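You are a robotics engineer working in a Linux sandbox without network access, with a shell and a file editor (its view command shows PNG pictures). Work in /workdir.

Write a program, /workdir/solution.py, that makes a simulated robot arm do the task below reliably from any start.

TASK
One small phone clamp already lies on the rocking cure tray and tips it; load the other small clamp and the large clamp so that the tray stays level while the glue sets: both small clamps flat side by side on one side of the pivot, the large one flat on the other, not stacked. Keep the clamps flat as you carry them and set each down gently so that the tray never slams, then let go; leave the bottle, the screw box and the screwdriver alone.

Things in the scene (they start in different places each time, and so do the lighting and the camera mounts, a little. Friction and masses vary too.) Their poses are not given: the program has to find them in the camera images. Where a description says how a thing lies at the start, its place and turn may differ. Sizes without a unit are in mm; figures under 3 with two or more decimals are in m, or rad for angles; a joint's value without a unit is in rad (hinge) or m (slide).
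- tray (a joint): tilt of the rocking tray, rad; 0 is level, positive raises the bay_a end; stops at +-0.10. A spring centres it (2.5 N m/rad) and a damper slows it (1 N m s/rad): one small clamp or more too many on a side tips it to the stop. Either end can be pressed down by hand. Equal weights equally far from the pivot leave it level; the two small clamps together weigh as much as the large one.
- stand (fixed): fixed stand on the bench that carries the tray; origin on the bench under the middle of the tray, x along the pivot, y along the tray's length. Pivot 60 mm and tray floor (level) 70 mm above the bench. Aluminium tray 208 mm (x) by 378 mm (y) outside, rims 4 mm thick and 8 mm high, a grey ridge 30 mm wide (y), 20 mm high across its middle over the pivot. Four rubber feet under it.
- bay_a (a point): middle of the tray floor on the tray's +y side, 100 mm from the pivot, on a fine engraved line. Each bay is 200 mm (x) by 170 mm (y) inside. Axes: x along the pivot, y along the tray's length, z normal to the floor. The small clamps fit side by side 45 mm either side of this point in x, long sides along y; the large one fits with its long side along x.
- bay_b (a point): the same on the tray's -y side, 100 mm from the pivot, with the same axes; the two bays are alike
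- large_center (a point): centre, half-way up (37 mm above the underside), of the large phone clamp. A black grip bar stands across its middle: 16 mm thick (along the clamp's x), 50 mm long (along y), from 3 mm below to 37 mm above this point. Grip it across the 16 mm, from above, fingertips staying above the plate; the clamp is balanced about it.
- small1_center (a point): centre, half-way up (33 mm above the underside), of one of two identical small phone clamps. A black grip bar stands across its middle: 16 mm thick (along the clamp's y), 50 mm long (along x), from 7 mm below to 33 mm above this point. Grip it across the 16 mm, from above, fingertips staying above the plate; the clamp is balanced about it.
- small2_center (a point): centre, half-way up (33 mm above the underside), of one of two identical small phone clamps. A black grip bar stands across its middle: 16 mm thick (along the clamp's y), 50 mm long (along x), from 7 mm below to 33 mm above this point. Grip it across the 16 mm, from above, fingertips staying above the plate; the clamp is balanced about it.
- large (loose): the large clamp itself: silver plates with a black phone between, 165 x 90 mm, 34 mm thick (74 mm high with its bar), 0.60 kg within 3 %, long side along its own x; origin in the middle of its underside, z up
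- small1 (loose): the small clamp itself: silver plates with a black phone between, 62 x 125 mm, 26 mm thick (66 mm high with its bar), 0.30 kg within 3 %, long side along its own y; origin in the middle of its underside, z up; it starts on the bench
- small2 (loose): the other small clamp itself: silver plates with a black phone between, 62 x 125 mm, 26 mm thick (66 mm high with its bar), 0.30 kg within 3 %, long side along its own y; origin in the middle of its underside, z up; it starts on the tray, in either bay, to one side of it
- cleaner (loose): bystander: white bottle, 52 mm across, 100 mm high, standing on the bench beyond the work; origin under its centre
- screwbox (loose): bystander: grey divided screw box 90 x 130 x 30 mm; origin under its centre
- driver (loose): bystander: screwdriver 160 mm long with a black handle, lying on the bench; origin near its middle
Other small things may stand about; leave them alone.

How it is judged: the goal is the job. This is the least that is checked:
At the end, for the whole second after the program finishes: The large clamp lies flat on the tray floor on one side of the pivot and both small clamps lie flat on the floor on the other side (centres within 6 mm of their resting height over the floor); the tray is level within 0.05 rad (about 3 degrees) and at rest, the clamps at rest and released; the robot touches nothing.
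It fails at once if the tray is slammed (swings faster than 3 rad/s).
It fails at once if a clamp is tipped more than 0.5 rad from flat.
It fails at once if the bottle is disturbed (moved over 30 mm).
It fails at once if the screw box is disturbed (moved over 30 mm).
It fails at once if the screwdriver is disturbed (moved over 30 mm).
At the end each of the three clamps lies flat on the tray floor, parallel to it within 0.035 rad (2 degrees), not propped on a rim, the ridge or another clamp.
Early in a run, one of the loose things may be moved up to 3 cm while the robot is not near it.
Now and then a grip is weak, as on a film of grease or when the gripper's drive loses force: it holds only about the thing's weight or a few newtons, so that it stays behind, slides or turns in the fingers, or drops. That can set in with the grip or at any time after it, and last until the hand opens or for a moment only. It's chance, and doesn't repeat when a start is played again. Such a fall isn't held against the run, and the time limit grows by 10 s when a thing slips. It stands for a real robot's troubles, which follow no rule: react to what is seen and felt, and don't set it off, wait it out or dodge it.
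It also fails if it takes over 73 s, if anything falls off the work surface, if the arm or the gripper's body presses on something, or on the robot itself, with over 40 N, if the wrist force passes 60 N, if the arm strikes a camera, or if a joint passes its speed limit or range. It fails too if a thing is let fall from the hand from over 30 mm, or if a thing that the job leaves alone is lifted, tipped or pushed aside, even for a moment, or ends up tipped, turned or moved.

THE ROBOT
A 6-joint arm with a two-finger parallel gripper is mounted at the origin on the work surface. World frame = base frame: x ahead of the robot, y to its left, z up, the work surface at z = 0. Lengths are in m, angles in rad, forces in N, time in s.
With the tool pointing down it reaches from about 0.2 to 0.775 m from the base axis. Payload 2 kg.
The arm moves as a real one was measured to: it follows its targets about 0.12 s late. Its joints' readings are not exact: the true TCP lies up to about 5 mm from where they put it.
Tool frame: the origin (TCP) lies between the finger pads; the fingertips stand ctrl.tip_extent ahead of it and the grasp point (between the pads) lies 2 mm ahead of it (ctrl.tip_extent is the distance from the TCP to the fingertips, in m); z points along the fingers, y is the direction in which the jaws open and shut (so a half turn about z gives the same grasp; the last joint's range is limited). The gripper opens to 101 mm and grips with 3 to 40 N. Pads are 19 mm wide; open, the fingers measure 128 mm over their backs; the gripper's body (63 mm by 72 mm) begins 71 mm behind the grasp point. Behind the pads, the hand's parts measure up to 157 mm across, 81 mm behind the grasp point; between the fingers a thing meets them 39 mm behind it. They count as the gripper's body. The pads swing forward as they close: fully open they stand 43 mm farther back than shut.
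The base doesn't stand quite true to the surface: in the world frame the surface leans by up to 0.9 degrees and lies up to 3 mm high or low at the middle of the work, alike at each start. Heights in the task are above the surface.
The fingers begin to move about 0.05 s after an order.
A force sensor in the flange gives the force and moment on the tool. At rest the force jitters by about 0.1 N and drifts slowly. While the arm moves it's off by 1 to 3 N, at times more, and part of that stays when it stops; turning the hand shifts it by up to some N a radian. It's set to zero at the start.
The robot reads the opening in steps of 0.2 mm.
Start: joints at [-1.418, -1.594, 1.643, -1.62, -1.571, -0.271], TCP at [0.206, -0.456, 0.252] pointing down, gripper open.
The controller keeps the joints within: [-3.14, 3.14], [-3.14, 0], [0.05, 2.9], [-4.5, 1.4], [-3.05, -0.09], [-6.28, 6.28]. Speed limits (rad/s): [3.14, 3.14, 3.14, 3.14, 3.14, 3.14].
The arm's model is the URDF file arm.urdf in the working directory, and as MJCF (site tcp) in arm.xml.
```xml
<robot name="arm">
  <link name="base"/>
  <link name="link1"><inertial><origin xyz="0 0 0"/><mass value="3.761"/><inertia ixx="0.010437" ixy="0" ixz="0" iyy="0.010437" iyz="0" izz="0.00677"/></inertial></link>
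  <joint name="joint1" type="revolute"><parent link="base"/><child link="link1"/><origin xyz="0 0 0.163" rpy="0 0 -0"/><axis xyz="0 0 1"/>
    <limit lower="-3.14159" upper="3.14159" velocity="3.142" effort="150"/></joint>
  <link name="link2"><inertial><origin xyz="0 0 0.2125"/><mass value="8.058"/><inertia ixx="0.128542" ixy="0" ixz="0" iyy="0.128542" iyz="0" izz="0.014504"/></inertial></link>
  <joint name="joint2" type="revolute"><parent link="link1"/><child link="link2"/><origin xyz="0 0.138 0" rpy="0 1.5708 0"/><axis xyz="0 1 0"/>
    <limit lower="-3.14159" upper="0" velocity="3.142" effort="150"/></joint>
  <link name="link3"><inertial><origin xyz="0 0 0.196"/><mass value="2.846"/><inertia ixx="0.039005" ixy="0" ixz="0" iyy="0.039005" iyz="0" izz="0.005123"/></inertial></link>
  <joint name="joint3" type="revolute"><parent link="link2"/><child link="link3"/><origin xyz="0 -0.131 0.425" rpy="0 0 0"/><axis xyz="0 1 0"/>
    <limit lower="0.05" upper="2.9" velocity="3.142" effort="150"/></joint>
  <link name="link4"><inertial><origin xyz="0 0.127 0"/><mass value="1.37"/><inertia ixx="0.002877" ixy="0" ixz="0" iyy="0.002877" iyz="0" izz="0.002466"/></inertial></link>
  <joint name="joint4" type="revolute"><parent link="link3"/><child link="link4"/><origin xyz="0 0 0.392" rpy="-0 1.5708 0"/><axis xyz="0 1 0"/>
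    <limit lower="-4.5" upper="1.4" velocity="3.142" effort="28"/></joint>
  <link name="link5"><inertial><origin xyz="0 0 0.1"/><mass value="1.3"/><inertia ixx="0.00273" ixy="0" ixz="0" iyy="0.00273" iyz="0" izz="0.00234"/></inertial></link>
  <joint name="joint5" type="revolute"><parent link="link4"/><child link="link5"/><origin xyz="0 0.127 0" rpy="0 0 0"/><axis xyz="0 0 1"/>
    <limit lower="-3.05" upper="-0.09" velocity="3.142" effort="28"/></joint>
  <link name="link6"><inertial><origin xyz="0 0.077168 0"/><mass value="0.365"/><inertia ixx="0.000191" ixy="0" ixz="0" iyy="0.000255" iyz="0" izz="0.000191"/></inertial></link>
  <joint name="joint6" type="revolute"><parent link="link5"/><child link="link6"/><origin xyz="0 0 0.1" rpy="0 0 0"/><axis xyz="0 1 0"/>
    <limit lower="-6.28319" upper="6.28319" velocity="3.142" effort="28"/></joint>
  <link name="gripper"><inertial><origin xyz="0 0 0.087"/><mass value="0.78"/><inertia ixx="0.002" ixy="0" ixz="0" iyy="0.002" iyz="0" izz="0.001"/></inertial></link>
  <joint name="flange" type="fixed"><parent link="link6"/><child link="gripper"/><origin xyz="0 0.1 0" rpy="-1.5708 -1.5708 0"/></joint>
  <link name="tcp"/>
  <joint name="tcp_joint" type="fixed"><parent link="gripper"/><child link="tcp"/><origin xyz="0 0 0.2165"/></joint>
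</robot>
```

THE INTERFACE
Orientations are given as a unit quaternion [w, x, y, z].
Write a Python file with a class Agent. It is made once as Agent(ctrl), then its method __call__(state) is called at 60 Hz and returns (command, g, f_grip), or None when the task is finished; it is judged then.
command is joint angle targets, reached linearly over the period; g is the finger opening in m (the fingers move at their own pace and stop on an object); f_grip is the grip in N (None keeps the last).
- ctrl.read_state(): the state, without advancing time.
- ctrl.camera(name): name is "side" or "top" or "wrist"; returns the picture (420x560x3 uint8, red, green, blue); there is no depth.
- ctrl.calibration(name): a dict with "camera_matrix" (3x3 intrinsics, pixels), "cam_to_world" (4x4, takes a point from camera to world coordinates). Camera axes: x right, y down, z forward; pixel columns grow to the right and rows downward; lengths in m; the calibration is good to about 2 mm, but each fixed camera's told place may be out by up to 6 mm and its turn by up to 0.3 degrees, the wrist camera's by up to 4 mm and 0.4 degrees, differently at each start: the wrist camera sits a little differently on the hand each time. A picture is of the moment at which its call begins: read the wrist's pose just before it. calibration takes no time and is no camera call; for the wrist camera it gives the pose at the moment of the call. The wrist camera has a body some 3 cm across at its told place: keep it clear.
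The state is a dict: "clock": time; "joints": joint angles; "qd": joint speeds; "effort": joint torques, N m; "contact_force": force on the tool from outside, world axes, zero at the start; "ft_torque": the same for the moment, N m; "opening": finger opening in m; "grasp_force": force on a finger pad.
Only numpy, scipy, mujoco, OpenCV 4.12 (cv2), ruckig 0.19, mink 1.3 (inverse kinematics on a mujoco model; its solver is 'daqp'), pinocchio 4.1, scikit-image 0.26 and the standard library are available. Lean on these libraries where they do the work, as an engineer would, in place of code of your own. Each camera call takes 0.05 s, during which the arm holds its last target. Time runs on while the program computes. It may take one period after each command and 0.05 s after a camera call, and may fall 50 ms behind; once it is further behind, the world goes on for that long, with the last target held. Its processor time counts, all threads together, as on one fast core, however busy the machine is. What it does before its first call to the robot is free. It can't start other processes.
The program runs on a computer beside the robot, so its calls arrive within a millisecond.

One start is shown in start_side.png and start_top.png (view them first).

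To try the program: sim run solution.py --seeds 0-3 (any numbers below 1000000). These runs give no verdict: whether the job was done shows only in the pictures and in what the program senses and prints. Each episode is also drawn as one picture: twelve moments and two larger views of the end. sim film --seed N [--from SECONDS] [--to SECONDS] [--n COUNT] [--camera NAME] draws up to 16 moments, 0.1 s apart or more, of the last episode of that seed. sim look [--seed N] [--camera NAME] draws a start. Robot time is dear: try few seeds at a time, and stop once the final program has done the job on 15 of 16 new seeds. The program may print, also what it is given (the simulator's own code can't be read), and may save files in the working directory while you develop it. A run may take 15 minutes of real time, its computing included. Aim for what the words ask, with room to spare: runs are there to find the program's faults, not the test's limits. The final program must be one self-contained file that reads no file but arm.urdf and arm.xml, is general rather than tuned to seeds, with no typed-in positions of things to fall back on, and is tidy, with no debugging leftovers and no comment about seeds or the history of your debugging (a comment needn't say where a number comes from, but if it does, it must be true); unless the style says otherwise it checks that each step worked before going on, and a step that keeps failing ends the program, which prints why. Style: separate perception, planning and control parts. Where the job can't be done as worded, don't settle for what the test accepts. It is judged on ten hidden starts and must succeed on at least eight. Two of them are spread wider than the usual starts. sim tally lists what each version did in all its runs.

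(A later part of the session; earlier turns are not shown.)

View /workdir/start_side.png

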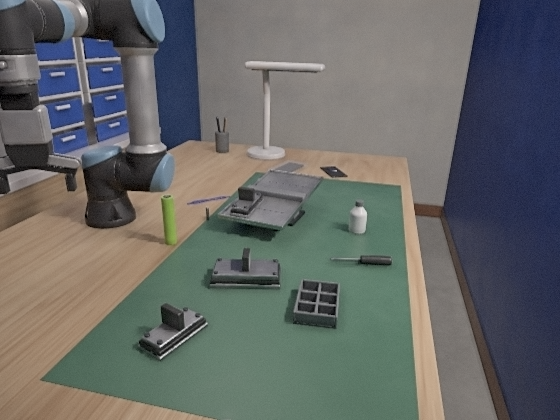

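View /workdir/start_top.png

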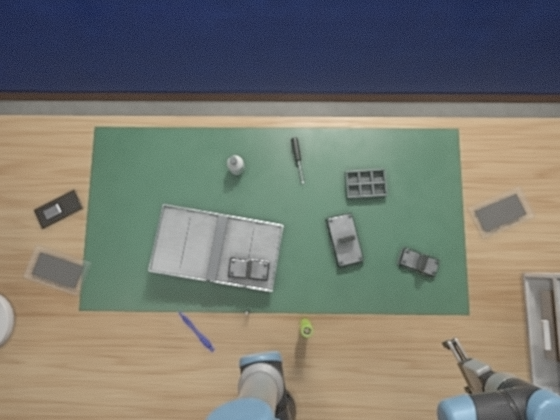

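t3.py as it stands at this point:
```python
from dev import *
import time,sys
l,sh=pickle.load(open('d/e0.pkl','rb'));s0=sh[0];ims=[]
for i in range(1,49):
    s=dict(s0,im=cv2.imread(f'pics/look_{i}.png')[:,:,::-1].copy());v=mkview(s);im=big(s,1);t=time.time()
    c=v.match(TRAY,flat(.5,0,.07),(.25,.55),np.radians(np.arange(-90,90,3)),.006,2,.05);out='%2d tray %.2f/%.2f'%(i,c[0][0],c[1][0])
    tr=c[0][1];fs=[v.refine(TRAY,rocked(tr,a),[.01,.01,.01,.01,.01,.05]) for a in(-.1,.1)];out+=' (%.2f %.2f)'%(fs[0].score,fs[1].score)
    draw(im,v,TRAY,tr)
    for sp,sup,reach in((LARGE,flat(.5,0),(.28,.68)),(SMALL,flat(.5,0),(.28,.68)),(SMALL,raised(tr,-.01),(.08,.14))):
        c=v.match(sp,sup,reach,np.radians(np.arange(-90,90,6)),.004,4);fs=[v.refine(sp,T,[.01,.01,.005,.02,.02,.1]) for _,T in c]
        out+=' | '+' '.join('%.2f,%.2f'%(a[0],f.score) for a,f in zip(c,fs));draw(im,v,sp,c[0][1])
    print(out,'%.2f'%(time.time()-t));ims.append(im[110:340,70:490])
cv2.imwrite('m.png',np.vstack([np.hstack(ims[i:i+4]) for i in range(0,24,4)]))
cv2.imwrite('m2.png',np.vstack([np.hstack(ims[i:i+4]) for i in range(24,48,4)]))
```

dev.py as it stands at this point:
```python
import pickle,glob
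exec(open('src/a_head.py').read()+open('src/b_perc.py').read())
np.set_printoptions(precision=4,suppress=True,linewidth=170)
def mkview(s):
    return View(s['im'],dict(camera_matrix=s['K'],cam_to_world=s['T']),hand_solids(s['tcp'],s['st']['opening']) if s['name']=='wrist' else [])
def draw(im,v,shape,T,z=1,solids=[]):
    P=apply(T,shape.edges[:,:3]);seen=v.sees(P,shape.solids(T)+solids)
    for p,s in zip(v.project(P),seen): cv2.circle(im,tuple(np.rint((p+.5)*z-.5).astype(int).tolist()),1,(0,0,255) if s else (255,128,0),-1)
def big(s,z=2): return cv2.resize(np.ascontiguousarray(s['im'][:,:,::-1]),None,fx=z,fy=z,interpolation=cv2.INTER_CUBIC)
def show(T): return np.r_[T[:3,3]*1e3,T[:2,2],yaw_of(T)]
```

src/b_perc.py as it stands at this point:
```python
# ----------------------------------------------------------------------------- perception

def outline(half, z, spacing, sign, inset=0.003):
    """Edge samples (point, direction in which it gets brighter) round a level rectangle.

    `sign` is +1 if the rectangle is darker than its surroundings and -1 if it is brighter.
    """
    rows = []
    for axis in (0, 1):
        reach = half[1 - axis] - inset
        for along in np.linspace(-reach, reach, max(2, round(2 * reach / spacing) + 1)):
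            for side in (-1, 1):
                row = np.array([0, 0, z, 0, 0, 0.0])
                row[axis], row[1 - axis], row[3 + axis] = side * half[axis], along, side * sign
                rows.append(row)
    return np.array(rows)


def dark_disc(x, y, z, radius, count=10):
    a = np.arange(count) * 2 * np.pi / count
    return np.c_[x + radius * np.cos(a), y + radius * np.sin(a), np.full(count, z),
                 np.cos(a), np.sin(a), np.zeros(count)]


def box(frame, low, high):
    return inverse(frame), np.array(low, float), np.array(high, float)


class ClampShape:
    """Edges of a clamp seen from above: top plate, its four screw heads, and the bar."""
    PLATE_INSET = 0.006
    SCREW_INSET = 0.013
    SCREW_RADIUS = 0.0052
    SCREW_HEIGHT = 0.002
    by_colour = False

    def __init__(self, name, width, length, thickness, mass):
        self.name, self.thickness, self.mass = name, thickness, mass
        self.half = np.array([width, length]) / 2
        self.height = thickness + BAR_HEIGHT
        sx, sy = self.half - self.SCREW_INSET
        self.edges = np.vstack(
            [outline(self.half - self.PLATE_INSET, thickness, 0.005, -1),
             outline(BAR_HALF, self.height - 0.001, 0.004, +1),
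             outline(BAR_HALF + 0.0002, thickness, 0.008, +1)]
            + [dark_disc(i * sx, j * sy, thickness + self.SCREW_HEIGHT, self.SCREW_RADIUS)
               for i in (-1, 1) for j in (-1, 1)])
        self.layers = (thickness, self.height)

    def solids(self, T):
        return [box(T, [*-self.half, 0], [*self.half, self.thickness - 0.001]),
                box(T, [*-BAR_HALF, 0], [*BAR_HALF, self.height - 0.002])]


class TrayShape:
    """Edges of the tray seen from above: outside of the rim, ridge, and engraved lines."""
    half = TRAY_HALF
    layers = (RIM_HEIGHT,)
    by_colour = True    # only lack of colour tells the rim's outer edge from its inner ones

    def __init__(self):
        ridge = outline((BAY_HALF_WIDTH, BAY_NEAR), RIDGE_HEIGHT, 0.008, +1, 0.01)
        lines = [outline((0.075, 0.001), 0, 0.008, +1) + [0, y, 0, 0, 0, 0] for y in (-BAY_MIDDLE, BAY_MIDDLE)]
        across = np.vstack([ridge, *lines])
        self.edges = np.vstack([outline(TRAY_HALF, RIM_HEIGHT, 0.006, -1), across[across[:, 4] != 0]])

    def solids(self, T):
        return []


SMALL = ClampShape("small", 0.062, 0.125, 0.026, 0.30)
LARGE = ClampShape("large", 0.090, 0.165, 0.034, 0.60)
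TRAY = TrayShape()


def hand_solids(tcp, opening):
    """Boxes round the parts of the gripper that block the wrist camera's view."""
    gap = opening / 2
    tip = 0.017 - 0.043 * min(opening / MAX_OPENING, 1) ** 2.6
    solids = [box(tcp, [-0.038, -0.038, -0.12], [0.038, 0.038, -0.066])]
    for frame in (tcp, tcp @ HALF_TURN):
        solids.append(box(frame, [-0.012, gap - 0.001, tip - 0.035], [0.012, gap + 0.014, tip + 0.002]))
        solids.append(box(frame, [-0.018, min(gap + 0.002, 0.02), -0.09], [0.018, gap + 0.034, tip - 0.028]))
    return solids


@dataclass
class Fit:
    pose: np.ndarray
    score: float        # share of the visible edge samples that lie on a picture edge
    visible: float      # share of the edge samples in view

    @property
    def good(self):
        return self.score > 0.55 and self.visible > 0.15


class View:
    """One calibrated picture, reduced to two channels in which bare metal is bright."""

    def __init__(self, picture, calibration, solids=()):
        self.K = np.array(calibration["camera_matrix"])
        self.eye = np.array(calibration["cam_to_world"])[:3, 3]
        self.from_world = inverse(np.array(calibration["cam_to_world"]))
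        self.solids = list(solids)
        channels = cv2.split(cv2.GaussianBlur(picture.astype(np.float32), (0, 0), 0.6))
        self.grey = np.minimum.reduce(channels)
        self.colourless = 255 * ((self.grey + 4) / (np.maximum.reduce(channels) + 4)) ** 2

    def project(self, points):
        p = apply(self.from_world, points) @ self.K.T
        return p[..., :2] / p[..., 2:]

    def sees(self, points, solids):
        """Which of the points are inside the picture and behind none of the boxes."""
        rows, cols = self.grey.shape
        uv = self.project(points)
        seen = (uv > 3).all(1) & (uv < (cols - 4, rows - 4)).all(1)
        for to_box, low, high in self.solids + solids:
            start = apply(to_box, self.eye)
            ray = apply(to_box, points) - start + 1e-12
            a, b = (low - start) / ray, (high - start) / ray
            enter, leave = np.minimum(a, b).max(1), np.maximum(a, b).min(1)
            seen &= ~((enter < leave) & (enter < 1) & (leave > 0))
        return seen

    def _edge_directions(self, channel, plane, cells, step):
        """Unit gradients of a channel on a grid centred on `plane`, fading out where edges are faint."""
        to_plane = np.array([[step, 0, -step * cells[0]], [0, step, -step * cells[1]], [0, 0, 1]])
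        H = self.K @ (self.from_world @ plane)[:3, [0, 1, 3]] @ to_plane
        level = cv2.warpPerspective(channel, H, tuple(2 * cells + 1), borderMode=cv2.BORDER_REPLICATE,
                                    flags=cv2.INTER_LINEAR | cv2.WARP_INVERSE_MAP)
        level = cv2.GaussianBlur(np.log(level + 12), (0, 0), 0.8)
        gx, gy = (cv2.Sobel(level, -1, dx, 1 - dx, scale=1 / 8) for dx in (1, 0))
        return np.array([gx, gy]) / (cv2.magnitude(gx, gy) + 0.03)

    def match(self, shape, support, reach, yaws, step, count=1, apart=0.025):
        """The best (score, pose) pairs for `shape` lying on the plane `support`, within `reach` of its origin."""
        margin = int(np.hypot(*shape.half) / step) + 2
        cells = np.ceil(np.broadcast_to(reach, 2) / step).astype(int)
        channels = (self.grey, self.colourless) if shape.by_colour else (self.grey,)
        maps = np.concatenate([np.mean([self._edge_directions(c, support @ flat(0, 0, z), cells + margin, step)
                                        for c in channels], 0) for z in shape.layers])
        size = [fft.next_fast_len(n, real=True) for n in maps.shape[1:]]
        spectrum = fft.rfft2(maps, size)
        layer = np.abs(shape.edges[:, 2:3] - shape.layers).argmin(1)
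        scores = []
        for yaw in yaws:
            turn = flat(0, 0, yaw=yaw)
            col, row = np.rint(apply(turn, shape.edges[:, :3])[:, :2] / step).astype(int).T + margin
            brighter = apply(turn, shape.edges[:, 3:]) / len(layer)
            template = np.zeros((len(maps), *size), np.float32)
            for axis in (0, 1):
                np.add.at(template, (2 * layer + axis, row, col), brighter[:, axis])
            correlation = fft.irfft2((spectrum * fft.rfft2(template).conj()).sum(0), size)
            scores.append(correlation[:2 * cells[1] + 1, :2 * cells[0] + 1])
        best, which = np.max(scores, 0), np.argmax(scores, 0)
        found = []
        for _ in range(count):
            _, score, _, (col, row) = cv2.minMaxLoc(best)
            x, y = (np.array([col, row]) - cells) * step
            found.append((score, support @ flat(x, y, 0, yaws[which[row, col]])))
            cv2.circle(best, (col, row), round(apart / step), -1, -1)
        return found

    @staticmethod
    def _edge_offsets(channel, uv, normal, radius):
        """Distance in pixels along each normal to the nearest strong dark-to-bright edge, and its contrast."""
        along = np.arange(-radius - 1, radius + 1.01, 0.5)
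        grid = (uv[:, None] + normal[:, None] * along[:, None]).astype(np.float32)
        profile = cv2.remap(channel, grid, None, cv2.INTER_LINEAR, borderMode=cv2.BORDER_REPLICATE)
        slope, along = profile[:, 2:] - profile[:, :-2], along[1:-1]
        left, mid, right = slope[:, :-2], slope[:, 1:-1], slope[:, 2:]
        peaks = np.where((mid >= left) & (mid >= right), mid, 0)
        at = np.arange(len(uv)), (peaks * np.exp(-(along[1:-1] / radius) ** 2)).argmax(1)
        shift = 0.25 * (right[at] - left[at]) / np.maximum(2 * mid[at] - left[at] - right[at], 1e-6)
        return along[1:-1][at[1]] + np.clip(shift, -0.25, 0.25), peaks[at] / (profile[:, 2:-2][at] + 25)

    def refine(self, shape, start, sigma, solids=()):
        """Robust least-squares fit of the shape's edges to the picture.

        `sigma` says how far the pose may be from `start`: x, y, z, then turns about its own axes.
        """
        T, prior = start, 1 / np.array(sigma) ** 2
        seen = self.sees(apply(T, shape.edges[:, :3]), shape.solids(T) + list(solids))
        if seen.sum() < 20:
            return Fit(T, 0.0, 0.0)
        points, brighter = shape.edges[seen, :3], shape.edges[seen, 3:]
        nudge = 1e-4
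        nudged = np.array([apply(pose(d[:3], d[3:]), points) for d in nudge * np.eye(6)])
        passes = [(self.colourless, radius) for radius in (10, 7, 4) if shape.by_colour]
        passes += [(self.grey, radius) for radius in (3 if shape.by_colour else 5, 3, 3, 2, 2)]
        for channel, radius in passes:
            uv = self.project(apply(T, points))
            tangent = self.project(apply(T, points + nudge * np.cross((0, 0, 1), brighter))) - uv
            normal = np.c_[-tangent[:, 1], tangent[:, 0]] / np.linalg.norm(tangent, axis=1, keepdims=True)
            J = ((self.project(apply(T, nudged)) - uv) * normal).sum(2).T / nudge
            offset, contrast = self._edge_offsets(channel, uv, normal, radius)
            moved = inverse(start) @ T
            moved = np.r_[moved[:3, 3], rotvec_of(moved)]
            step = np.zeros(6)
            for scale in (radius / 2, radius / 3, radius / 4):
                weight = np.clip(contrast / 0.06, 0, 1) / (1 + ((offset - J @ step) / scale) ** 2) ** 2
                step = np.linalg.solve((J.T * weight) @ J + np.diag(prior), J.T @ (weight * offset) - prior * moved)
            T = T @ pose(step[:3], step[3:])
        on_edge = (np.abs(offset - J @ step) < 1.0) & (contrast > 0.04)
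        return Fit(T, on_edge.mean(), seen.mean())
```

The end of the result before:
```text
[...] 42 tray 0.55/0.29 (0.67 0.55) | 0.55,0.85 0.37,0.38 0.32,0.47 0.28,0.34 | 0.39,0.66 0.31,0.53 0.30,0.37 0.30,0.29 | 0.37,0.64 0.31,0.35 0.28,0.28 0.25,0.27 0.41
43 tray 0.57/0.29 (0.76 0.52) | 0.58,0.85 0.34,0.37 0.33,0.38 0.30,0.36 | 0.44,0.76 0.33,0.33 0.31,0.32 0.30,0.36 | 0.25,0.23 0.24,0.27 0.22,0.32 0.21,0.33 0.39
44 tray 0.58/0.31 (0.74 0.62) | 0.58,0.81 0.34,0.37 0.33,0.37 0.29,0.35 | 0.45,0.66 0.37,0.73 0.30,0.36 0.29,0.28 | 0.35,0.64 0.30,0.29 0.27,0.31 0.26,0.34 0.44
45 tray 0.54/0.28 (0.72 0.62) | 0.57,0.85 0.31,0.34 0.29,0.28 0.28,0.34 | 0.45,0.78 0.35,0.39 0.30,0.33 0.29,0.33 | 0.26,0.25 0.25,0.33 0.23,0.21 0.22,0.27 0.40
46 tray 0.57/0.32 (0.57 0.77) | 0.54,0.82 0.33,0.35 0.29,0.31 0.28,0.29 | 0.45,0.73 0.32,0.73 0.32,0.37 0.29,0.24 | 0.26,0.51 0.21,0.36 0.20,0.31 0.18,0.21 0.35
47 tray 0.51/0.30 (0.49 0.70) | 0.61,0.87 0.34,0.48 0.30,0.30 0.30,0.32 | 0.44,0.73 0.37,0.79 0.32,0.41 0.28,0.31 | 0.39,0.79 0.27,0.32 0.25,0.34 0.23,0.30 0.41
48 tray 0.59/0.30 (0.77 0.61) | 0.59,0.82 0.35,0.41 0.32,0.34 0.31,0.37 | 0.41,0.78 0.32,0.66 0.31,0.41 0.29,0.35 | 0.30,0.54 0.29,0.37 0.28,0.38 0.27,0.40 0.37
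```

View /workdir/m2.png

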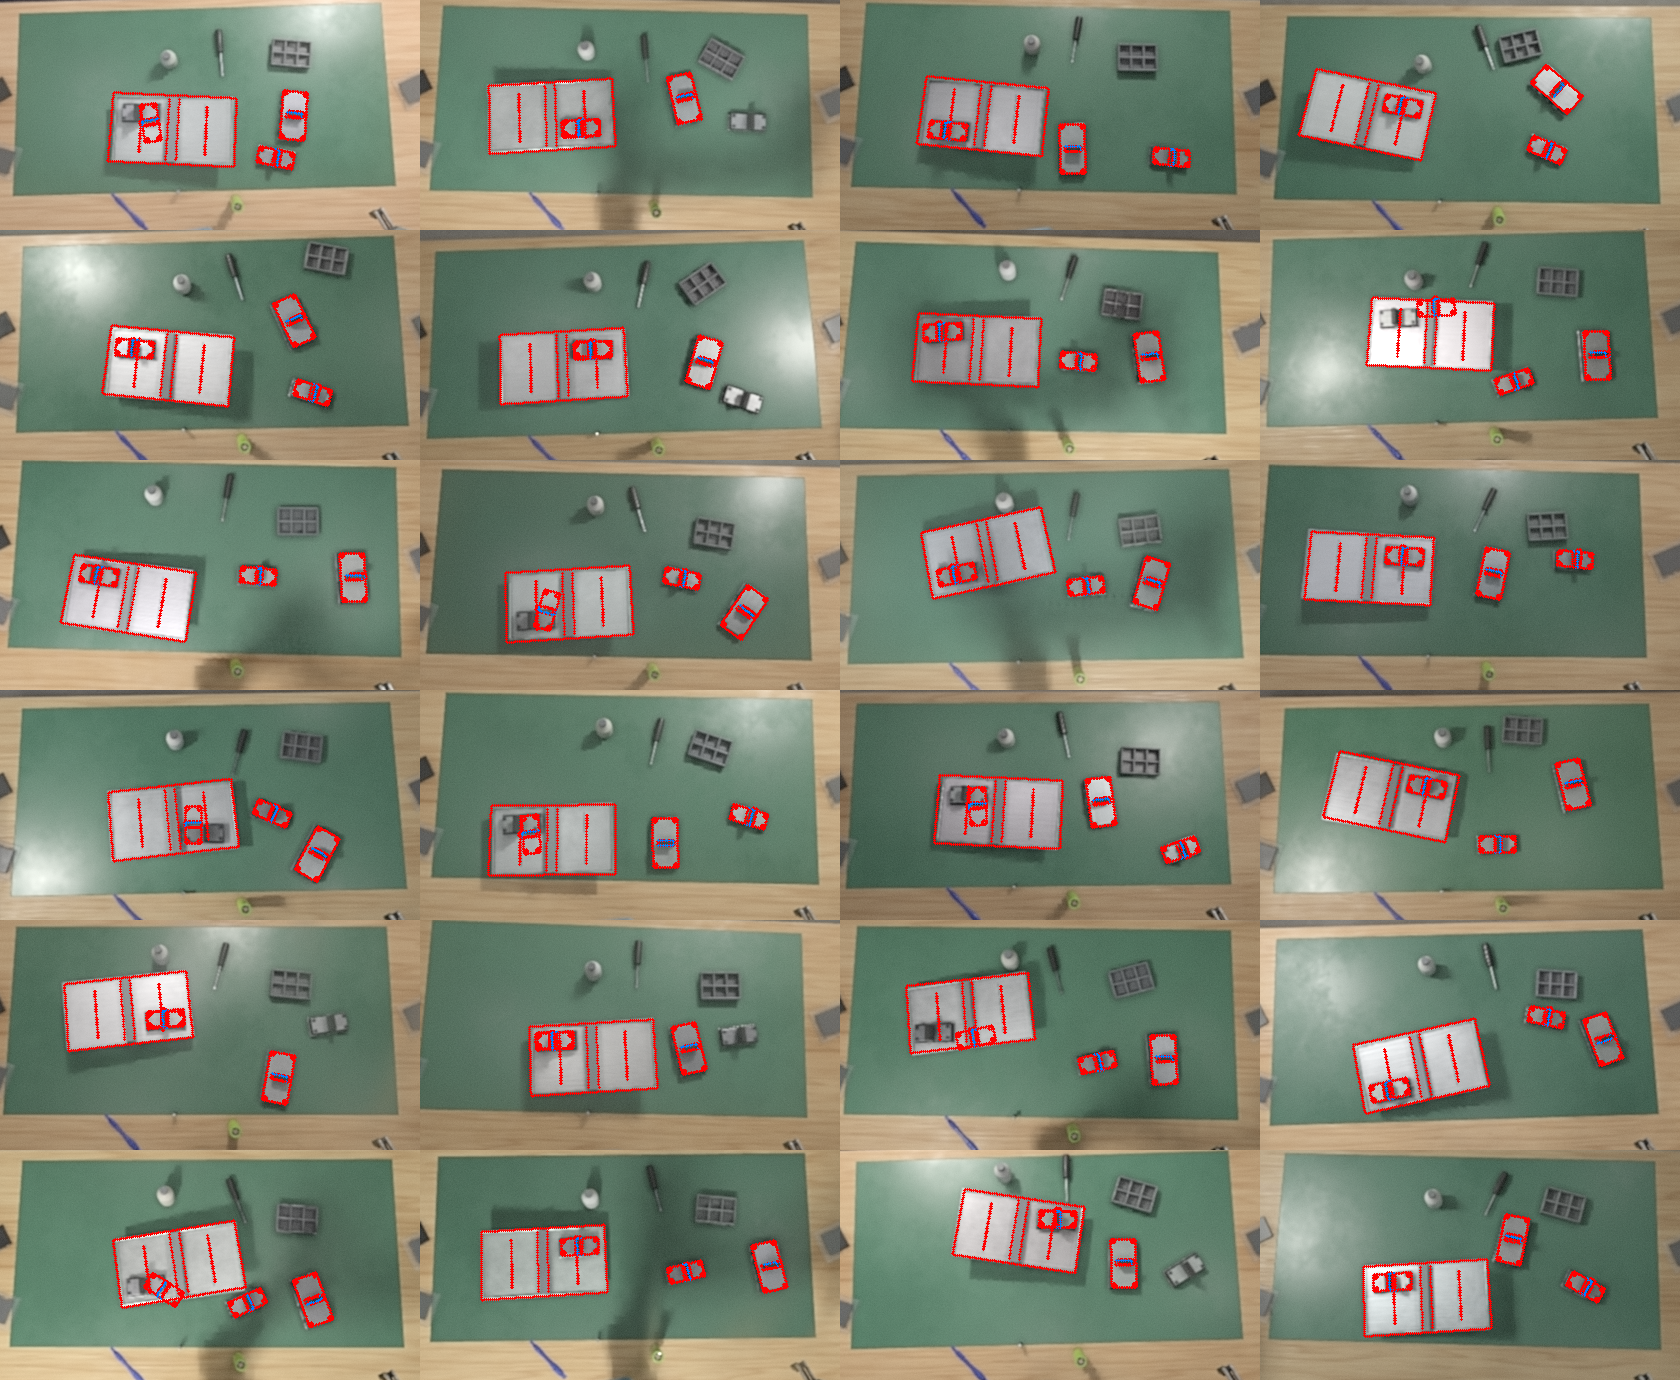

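```bash
cd /workdir; python3 - <<'E'
p='src/b_perc.py';s=open(p).read()
a=s.index('class ClampShape');b=s.index('SMALL = ClampShape')
s=s[:a]+'''# A shape has `edges`, fitted to the picture in `passes` of (channel, search radius in pixels),
# and `patterns`, which are (channel, height, edges) templates for finding it in the first place.

class ClampShape:
    """Edges of a clamp seen from above: top plate, its four screw heads, and the bar."""
    PLATE_INSET = 0.006
    SCREW_INSET = 0.013
    SCREW_RADIUS = 0.0052
    SCREW_HEIGHT = 0.002
    passes = [("grey", radius) for radius in (5, 3, 3, 2, 2)]

    def __init__(self, name, width, length, thickness, mass):
        self.name, self.thickness, self.mass = name, thickness, mass
        self.half = np.array([width, length]) / 2
        self.height = thickness + BAR_HEIGHT
        sx, sy = self.half - self.SCREW_INSET
        plate = np.vstack(
            [outline(self.half - self.PLATE_INSET, thickness, 0.005, -1),
             outline(BAR_HALF + 0.0002, thickness, 0.008, +1)]
            + [dark_disc(i * sx, j * sy, thickness + self.SCREW_HEIGHT, self.SCREW_RADIUS)
               for i in (-1, 1) for j in (-1, 1)])
        bar = outline(BAR_HALF, self.height - 0.001, 0.004, +1)
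        waist = thickness / 2
        self.edges = np.vstack([plate, bar])
        self.patterns = [("grey", thickness, plate), ("grey", self.height, bar),
                         ("grey", waist, outline(self.half + 0.001, waist, 0.010, +1)),
                         ("colourless", waist, outline(self.half + 0.001, waist, 0.010, -1))]

    def solids(self, T):
        return [box(T, [*-self.half, 0], [*self.half, self.thickness - 0.001]),
                box(T, [*-BAR_HALF, 0], [*BAR_HALF, self.height - 0.002])]


class TrayShape:
    """Edges of the tray seen from above: outside of the rim, ridge, and engraved lines."""
    half = TRAY_HALF
    # Only colour tells the rim's outer edge from its inner ones, but brightness is sharper.
    passes = [("colourless", radius) for radius in (10, 7, 4)] + [("grey", radius) for radius in (3, 3, 3, 2, 2)]

    def __init__(self):
        rim = outline(TRAY_HALF, RIM_HEIGHT, 0.006, -1)
        ridge = outline((BAY_HALF_WIDTH, BAY_NEAR), RIDGE_HEIGHT, 0.012, +1, 0.01)
        lines = [outline((0.075, 0.001), 0, 0.008, +1) + [0, y, 0, 0, 0, 0] for y in (-BAY_MIDDLE, BAY_MIDDLE)]
        across = np.vstack([ridge, *lines])
        self.edges = np.vstack([rim, across[across[:, 4] != 0]])
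        self.patterns = [("grey", RIM_HEIGHT, rim), ("colourless", RIM_HEIGHT, rim)]

    def solids(self, T):
        return []


'''+s[b:]
s=s.replace('''        channels = cv2.split(cv2.GaussianBlur(picture.astype(np.float32), (0, 0), 0.6))
        self.grey = np.minimum.reduce(channels)
        self.colourless = 255 * ((self.grey + 4) / (np.maximum.reduce(channels) + 4)) ** 2
''','''        rgb = cv2.split(cv2.GaussianBlur(picture.astype(np.float32), (0, 0), 0.6))
        low, high = np.minimum.reduce(rgb), np.maximum.reduce(rgb)
        self.channels = {"grey": low, "colourless": 255 * ((low + 4) / (high + 4)) ** 2}
''').replace('rows, cols = self.grey.shape','rows, cols = self.channels["grey"].shape')
s=s.replace('cv2.warpPerspective(channel, H, tuple(2 * cells + 1), borderMode=cv2.BORDER_REPLICATE,\n                                    flags=cv2.INTER_LINEAR | cv2.WARP_INVERSE_MAP)','cv2.warpPerspective(self.channels[channel], H, tuple(2 * cells + 1),\n                                    flags=cv2.INTER_LINEAR | cv2.WARP_INVERSE_MAP, borderMode=cv2.BORDER_REPLICATE)')
a=s.index('        channels = (self.grey, self.col');b=s.index('        best, which')
s=s[:a]+'''        maps = np.concatenate([self._edge_directions(channel, support @ flat(0, 0, z), cells + margin, step)
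                               for channel, z, _ in shape.patterns])
        size = [fft.next_fast_len(n, real=True) for n in maps.shape[1:]]
        spectrum = fft.rfft2(maps, size)
        edges = np.vstack([e for _, _, e in shape.patterns])
        layer = np.concatenate([np.full(len(e), i) for i, (_, _, e) in enumerate(shape.patterns)])
        scores = []
        for yaw in yaws:
            turn = flat(0, 0, yaw=yaw)
            col, row = np.rint(apply(turn, edges[:, :3])[:, :2] / step).astype(int).T + margin
            brighter = apply(turn, edges[:, 3:]) / len(edges)
            template = np.zeros((len(maps), *size), np.float32)
            for axis in (0, 1):
                np.add.at(template, (2 * layer + axis, row, col), brighter[:, axis])
            correlation = fft.irfft2((spectrum * fft.rfft2(template).conj()).sum(0), size)
            scores.append(correlation[:2 * cells[1] + 1, :2 * cells[0] + 1])
'''+s[b:]
s=s.replace('''    @staticmethod
    def _edge_offsets(channel,''','''    def _edge_offsets(self, channel,''').replace('cv2.remap(channel, grid','cv2.remap(self.channels[channel], grid')
a=s.index('        passes = [(self.colourless');b=s.index('        for channel, radius in passes')
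s=s[:a]+s[b:].replace('in passes:','in shape.passes:')
open(p,'w').write(s)
E
python3 t3.py | cut -c1-200
cat > t4.py <<'E'
from dev import *
l,sh=pickle.load(open('d/e0.pkl','rb'));D={s['tag']:s for s in sh}
Y=flat(.453,.168,.07,-.2)
for tag in 'T1 T2 T3'.split():
    v=mkview(D[tag]);T=v.match(TRAY,rocked(Y,-.1),.03,np.arange(-.06,.061,.02),.003)[0][1];f=v.refine(TRAY,T,[.01,.01,.006,.02,.02,.05])
    for sc,T in v.match(SMALL,f.pose,(.08,.15),np.arange(-.3,.31,.1),.002,3):
        g=v.refine(SMALL,T,[.01,.01,.006,.005,.005,.05]);print(tag,'%.2f %.2f'%(sc,g.score),show(inverse(f.pose)@g.pose))
E
python3 t4.py
```

```text
 1 tray 0.79/0.47 (0.68 0.59) | 0.49,0.80 0.24,0.40 0.23,0.31 0.21,0.33 | 0.34,0.65 0.28,0.66 0.23,0.33 0.23,0.30 | 0.28,0.54 0.23,0.37 0.19,0.32 0.18,0.35 0.72
 2 tray 0.74/0.48 (0.55 0.66) | 0.38,0.73 0.26,0.38 0.24,0.31 0.23,0.36 | 0.39,0.72 0.29,0.60 0.25,0.34 0.23,0.33 | 0.26,0.45 0.19,0.28 0.19,0.30 0.18,0.21 0.70
 3 tray 0.79/0.46 (0.72 0.66) | 0.45,0.83 0.25,0.37 0.24,0.44 0.23,0.43 | 0.39,0.77 0.37,0.71 0.26,0.41 0.25,0.40 | 0.36,0.49 0.24,0.36 0.23,0.36 0.22,0.31 0.68
 4 tray 0.83/0.48 (0.59 0.73) | 0.44,0.76 0.22,0.43 0.22,0.27 0.20,0.09 | 0.38,0.75 0.36,0.76 0.25,0.30 0.24,0.30 | 0.33,0.51 0.19,0.26 0.19,0.27 0.19,0.30 0.71
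 5 tray 0.81/0.44 (0.55 0.72) | 0.46,0.82 0.24,0.41 0.22,0.26 0.22,0.33 | 0.44,0.73 0.39,0.69 0.29,0.34 0.26,0.32 | 0.31,0.53 0.21,0.31 0.19,0.34 0.18,0.28 0.67
 6 tray 0.79/0.46 (0.56 0.74) | 0.42,0.83 0.21,0.28 0.20,0.33 0.19,0.30 | 0.36,0.78 0.36,0.72 0.23,0.36 0.22,0.29 | 0.40,0.79 0.21,0.34 0.20,0.22 0.19,0.29 0.66
 7 tray 0.79/0.45 (0.75 0.62) | 0.42,0.86 0.24,0.36 0.23,0.56 0.22,0.26 | 0.35,0.80 0.34,0.73 0.25,0.35 0.22,0.36 | 0.35,0.54 0.22,0.30 0.19,0.35 0.18,0.28 0.64
 8 tray 0.81/0.49 (0.70 0.55) | 0.43,0.83 0.25,0.27 0.24,0.43 0.24,0.30 | 0.38,0.73 0.28,0.66 0.22,0.24 0.22,0.31 | 0.22,0.56 0.18,0.49 0.15,0.23 0.15,0.26 0.70
 9 tray 0.78/0.45 (0.50 0.64) | 0.43,0.79 0.23,0.30 0.21,0.36 0.21,0.28 | 0.41,0.75 0.34,0.65 0.26,0.41 0.25,0.29 | 0.31,0.56 0.26,0.28 0.21,0.32 0.20,0.34 0.69
10 tray 0.75/0.45 (0.71 0.51) | 0.42,0.79 0.24,0.26 0.21,0.36 0.21,0.23 | 0.35,0.65 0.25,0.64 0.23,0.33 0.23,0.21 | 0.26,0.50 0.17,0.32 0.17,0.22 0.16,0.15 0.68
11 tray 0.76/0.44 (0.67 0.63) | 0.45,0.82 0.26,0.35 0.23,0.38 0.22,0.48 | 0.36,0.80 0.33,0.75 0.25,0.30 0.25,0.35 | 0.29,0.51 0.22,0.32 0.20,0.24 0.20,0.33 0.67
12 tray 0.82/0.49 (0.45 0.71) | 0.43,0.84 0.27,0.40 0.25,0.30 0.23,0.36 | 0.40,0.80 0.32,0.69 0.25,0.43 0.25,0.34 | 0.28,0.62 0.21,0.37 0.21,0.25 0.19,0.33 0.65
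13 tray 0.70/0.42 (0.49 0.54) | 0.43,0.86 0.24,0.33 0.23,0.25 0.23,0.34 | 0.36,0.76 0.31,0.70 0.23,0.32 0.23,0.33 | 0.25,0.58 0.20,0.30 0.18,0.30 0.16,0.33 0.48
14 tray 0.78/0.47 (0.73 0.67) | 0.46,0.85 0.23,0.27 0.22,0.28 0.22,0.38 | 0.38,0.64 0.34,0.63 0.23,0.35 0.21,0.35 | 0.25,0.59 0.20,0.40 0.19,0.29 0.17,0.30 0.48
15 tray 0.75/0.46 (0.68 0.67) | 0.45,0.84 0.23,0.39 0.23,0.35 0.22,0.35 | 0.39,0.68 0.32,0.73 0.25,0.35 0.24,0.27 | 0.30,0.50 0.21,0.35 0.18,0.25 0.17,0.30 0.59
16 tray 0.83/0.45 (0.61 0.72) | 0.43,0.76 0.27,0.38 0.23,0.37 0.22,0.31 | 0.41,0.66 0.34,0.80 0.27,0.32 0.25,0.38 | 0.30,0.60 0.21,0.37 0.19,0.23 0.17,0.34 0.50
17 tray 0.76/0.43 (0.76 0.67) | 0.39,0.88 0.21,0.27 0.21,0.26 0.20,0.22 | 0.36,0.74 0.33,0.67 0.25,0.23 0.22,0.34 | 0.27,0.59 0.22,0.29 0.18,0.34 0.18,0.27 0.45
18 tray 0.74/0.48 (0.69 0.50) | 0.47,0.79 0.22,0.29 0.21,0.21 0.21,0.31 | 0.43,0.75 0.26,0.30 0.26,0.68 0.26,0.33 | 0.25,0.50 0.20,0.41 0.17,0.29 0.17,0.28 0.51
19 tray 0.78/0.44 (0.70 0.53) | 0.44,0.85 0.24,0.36 0.22,0.28 0.21,0.38 | 0.34,0.68 0.24,0.37 0.23,0.24 0.23,0.36 | 0.19,0.34 0.16,0.43 0.16,0.25 0.15,0.21 0.64
20 tray 0.80/0.45 (0.72 0.49) | 0.42,0.83 0.28,0.33 0.24,0.21 0.23,0.28 | 0.31,0.66 0.29,0.60 0.24,0.39 0.21,0.34 | 0.29,0.58 0.23,0.49 0.20,0.37 0.19,0.25 0.46
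21 tray 0.75/0.48 (0.64 0.56) | 0.47,0.87 0.25,0.41 0.25,0.32 0.24,0.41 | 0.38,0.64 0.32,0.71 0.27,0.44 0.24,0.36 | 0.35,0.65 0.21,0.33 0.19,0.29 0.18,0.23 0.47
22 tray 0.78/0.50 (0.74 0.64) | 0.41,0.86 0.25,0.38 0.24,0.36 0.22,0.21 | 0.35,0.82 0.33,0.61 0.25,0.33 0.23,0.42 | 0.32,0.63 0.20,0.25 0.18,0.27 0.18,0.30 0.48
23 tray 0.78/0.49 (0.74 0.52) | 0.48,0.83 0.28,0.40 0.23,0.27 0.23,0.29 | 0.38,0.65 0.30,0.74 0.23,0.30 0.23,0.32 | 0.26,0.51 0.19,0.29 0.19,0.33 0.16,0.28 0.50
24 tray 0.78/0.52 (0.56 0.71) | 0.37,0.78 0.26,0.54 0.23,0.37 0.23,0.35 | 0.36,0.73 0.34,0.72 0.23,0.39 0.23,0.33 | 0.32,0.61 0.19,0.33 0.19,0.24 0.18,0.30 0.51
25 tray 0.73/0.46 (0.66 0.66) | 0.45,0.76 0.26,0.34 0.22,0.47 0.21,0.43 | 0.35,0.58 0.31,0.68 0.24,0.24 0.23,0.24 | 0.26,0.46 0.20,0.33 0.17,0.22 0.15,0.19 0.41
26 tray 0.82/0.47 (0.58 0.70) | 0.45,0.82 0.24,0.39 0.21,0.34 0.21,0.32 | 0.34,0.65 0.30,0.72 0.26,0.27 0.24,0.38 | 0.26,0.60 0.18,0.27 0.18,0.37 0.17,0.27 0.44
27 tray 0.76/0.48 (0.73 0.63) | 0.48,0.82 0.21,0.33 0.21,0.21 0.21,0.41 | 0.34,0.77 0.29,0.74 0.25,0.33 0.22,0.39 | 0.30,0.53 0.18,0.37 0.17,0.37 0.16,0.30 0.42
28 tray 0.84/0.48 (0.56 0.72) | 0.42,0.83 0.26,0.45 0.24,0.40 0.22,0.28 | 0.38,0.71 0.35,0.75 0.25,0.30 0.24,0.36 | 0.39,0.46 0.21,0.27 0.20,0.29 0.20,0.27 0.45
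29 tray 0.82/0.45 (0.74 0.65) | 0.39,0.87 0.22,0.44 0.22,0.34 0.21,0.31 | 0.35,0.85 0.31,0.66 0.26,0.25 0.23,0.20 | 0.31,0.54 0.23,0.35 0.19,0.25 0.18,0.35 0.46
30 tray 0.82/0.46 (0.54 0.66) | 0.44,0.83 0.27,0.41 0.25,0.34 0.22,0.27 | 0.37,0.75 0.34,0.71 0.24,0.39 0.24,0.29 | 0.31,0.70 0.21,0.36 0.21,0.37 0.21,0.34 0.44
31 tray 0.81/0.45 (0.68 0.60) | 0.45,0.76 0.24,0.28 0.23,0.27 0.23,0.52 | 0.38,0.76 0.33,0.83 0.24,0.31 0.22,0.36 | 0.30,0.74 0.19,0.32 0.18,0.35 0.14,0.31 0.46
32 tray 0.82/0.47 (0.75 0.61) | 0.41,0.84 0.25,0.56 0.24,0.31 0.21,0.27 | 0.38,0.78 0.31,0.59 0.24,0.38 0.23,0.31 | 0.25,0.57 0.21,0.30 0.18,0.30 0.18,0.23 0.46
33 tray 0.79/0.45 (0.74 0.51) | 0.45,0.83 0.25,0.41 0.24,0.31 0.22,0.28 | 0.38,0.76 0.32,0.59 0.26,0.24 0.25,0.35 | 0.32,0.56 0.19,0.33 0.19,0.32 0.19,0.29 0.71
34 tray 0.75/0.43 (0.70 0.58) | 0.41,0.72 0.22,0.30 0.21,0.24 0.19,0.22 | 0.38,0.69 0.29,0.70 0.22,0.29 0.21,0.27 | 0.26,0.46 0.19,0.31 0.18,0.31 0.18,0.29 0.71
35 tray 0.78/0.43 (0.71 0.61) | 0.41,0.82 0.22,0.25 0.20,0.26 0.20,0.29 | 0.34,0.76 0.27,0.62 0.24,0.35 0.21,0.28 | 0.25,0.61 0.19,0.28 0.17,0.29 0.14,0.24 0.71
36 tray 0.78/0.48 (0.45 0.76) | 0.41,0.86 0.21,0.21 0.20,0.29 0.20,0.30 | 0.35,0.72 0.31,0.60 0.24,0.34 0.22,0.36 | 0.31,0.51 0.25,0.23 0.23,0.39 0.18,0.29 0.54
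37 tray 0.80/0.44 (0.55 0.70) | 0.47,0.85 0.26,0.36 0.22,0.23 0.22,0.33 | 0.40,0.76 0.25,0.59 0.25,0.27 0.24,0.31 | 0.20,0.53 0.17,0.31 0.17,0.36 0.17,0.31 0.40
38 tray 0.74/0.48 (0.70 0.52) | 0.44,0.88 0.27,0.36 0.26,0.51 0.23,0.38 | 0.38,0.73 0.26,0.65 0.26,0.32 0.23,0.43 | 0.25,0.46 0.24,0.47 0.16,0.31 0.16,0.31 0.44
39 tray 0.80/0.48 (0.69 0.68) | 0.46,0.85 0.25,0.30 0.24,0.27 0.24,0.43 | 0.35,0.70 0.32,0.69 0.24,0.23 0.23,0.28 | 0.29,0.51 0.22,0.30 0.20,0.27 0.18,0.27 0.43
40 tray 0.79/0.45 (0.49 0.71) | 0.41,0.82 0.23,0.38 0.23,0.27 0.21,0.31 | 0.41,0.74 0.29,0.74 0.27,0.32 0.24,0.20 | 0.32,0.48 0.19,0.22 0.17,0.30 0.16,0.15 0.41
41 tray 0.77/0.50 (0.51 0.81) | 0.40,0.87 0.23,0.36 0.21,0.27 0.20,0.30 | 0.36,0.64 0.31,0.69 0.25,0.27 0.25,0.27 | 0.35,0.59 0.25,0.37 0.24,0.28 0.19,0.31 0.40
42 tray 0.79/0.46 (0.70 0.59) | 0.43,0.85 0.23,0.47 0.23,0.44 0.22,0.34 | 0.38,0.66 0.30,0.55 0.22,0.34 0.22,0.37 | 0.38,0.64 0.21,0.27 0.20,0.28 0.19,0.30 0.45
43 tray 0.81/0.48 (0.77 0.52) | 0.45,0.85 0.25,0.36 0.24,0.34 0.23,0.37 | 0.43,0.76 0.27,0.36 0.25,0.35 0.24,0.26 | 0.19,0.49 0.17,0.28 0.17,0.30 0.16,0.17 0.52
44 tray 0.81/0.46 (0.75 0.64) | 0.43,0.81 0.27,0.36 0.24,0.37 0.24,0.40 | 0.40,0.66 0.33,0.73 0.24,0.34 0.24,0.30 | 0.33,0.63 0.22,0.34 0.20,0.29 0.18,0.34 0.47
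45 tray 0.81/0.46 (0.75 0.63) | 0.42,0.85 0.23,0.34 0.20,0.24 0.20,0.43 | 0.37,0.78 0.29,0.59 0.27,0.24 0.24,0.26 | 0.25,0.30 0.24,0.57 0.18,0.26 0.17,0.20 0.50
46 tray 0.84/0.51 (0.60 0.79) | 0.44,0.83 0.25,0.34 0.22,0.33 0.21,0.19 | 0.38,0.73 0.34,0.73 0.25,0.37 0.24,0.35 | 0.29,0.51 0.17,0.30 0.16,0.32 0.15,0.29 0.47
47 tray 0.78/0.44 (0.52 0.72) | 0.43,0.88 0.29,0.42 0.27,0.49 0.23,0.38 | 0.36,0.73 0.34,0.79 0.25,0.41 0.23,0.26 | 0.36,0.79 0.19,0.31 0.19,0.25 0.19,0.33 0.52
48 tray 0.83/0.47 (0.78 0.64) | 0.39,0.82 0.25,0.37 0.24,0.42 0.24,0.38 | 0.36,0.78 0.34,0.67 0.24,0.41 0.23,0.49 | 0.33,0.54 0.25,0.37 0.21,0.28 0.20,0.27 0.60
T1 0.36 0.75 [-46.3953 104.6476  -1.0725   0.      -0.      -0.0108]
T1 0.19 0.39 [-79.8017 104.0673   0.2173   0.       0.      -0.008 ]
T1 0.18 0.28 [ -75.119  -132.5136   -0.9532    0.0001   -0.0001    0.0002]
T2 0.32 0.80 [-49.7968 106.5861  -6.1298   0.0001  -0.0001  -0.0234]
T2 0.17 0.30 [-43.9517  43.7757  -6.1949  -0.       0.0004   0.0228]
T2 0.17 0.32 [ 80.3695 122.2452  -0.8259  -0.0001   0.0004  -0.0048]
T3 0.39 0.61 [-47.5034 105.0553  -7.6317  -0.001    0.0009  -0.0241]
T3 0.19 0.28 [-45.8148  52.9487  -1.5925  -0.0001   0.0005  -0.025 ]
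T3 0.18 0.27 [-74.0646 105.3917  -6.9603   0.0001   0.0002  -0.0065]
```

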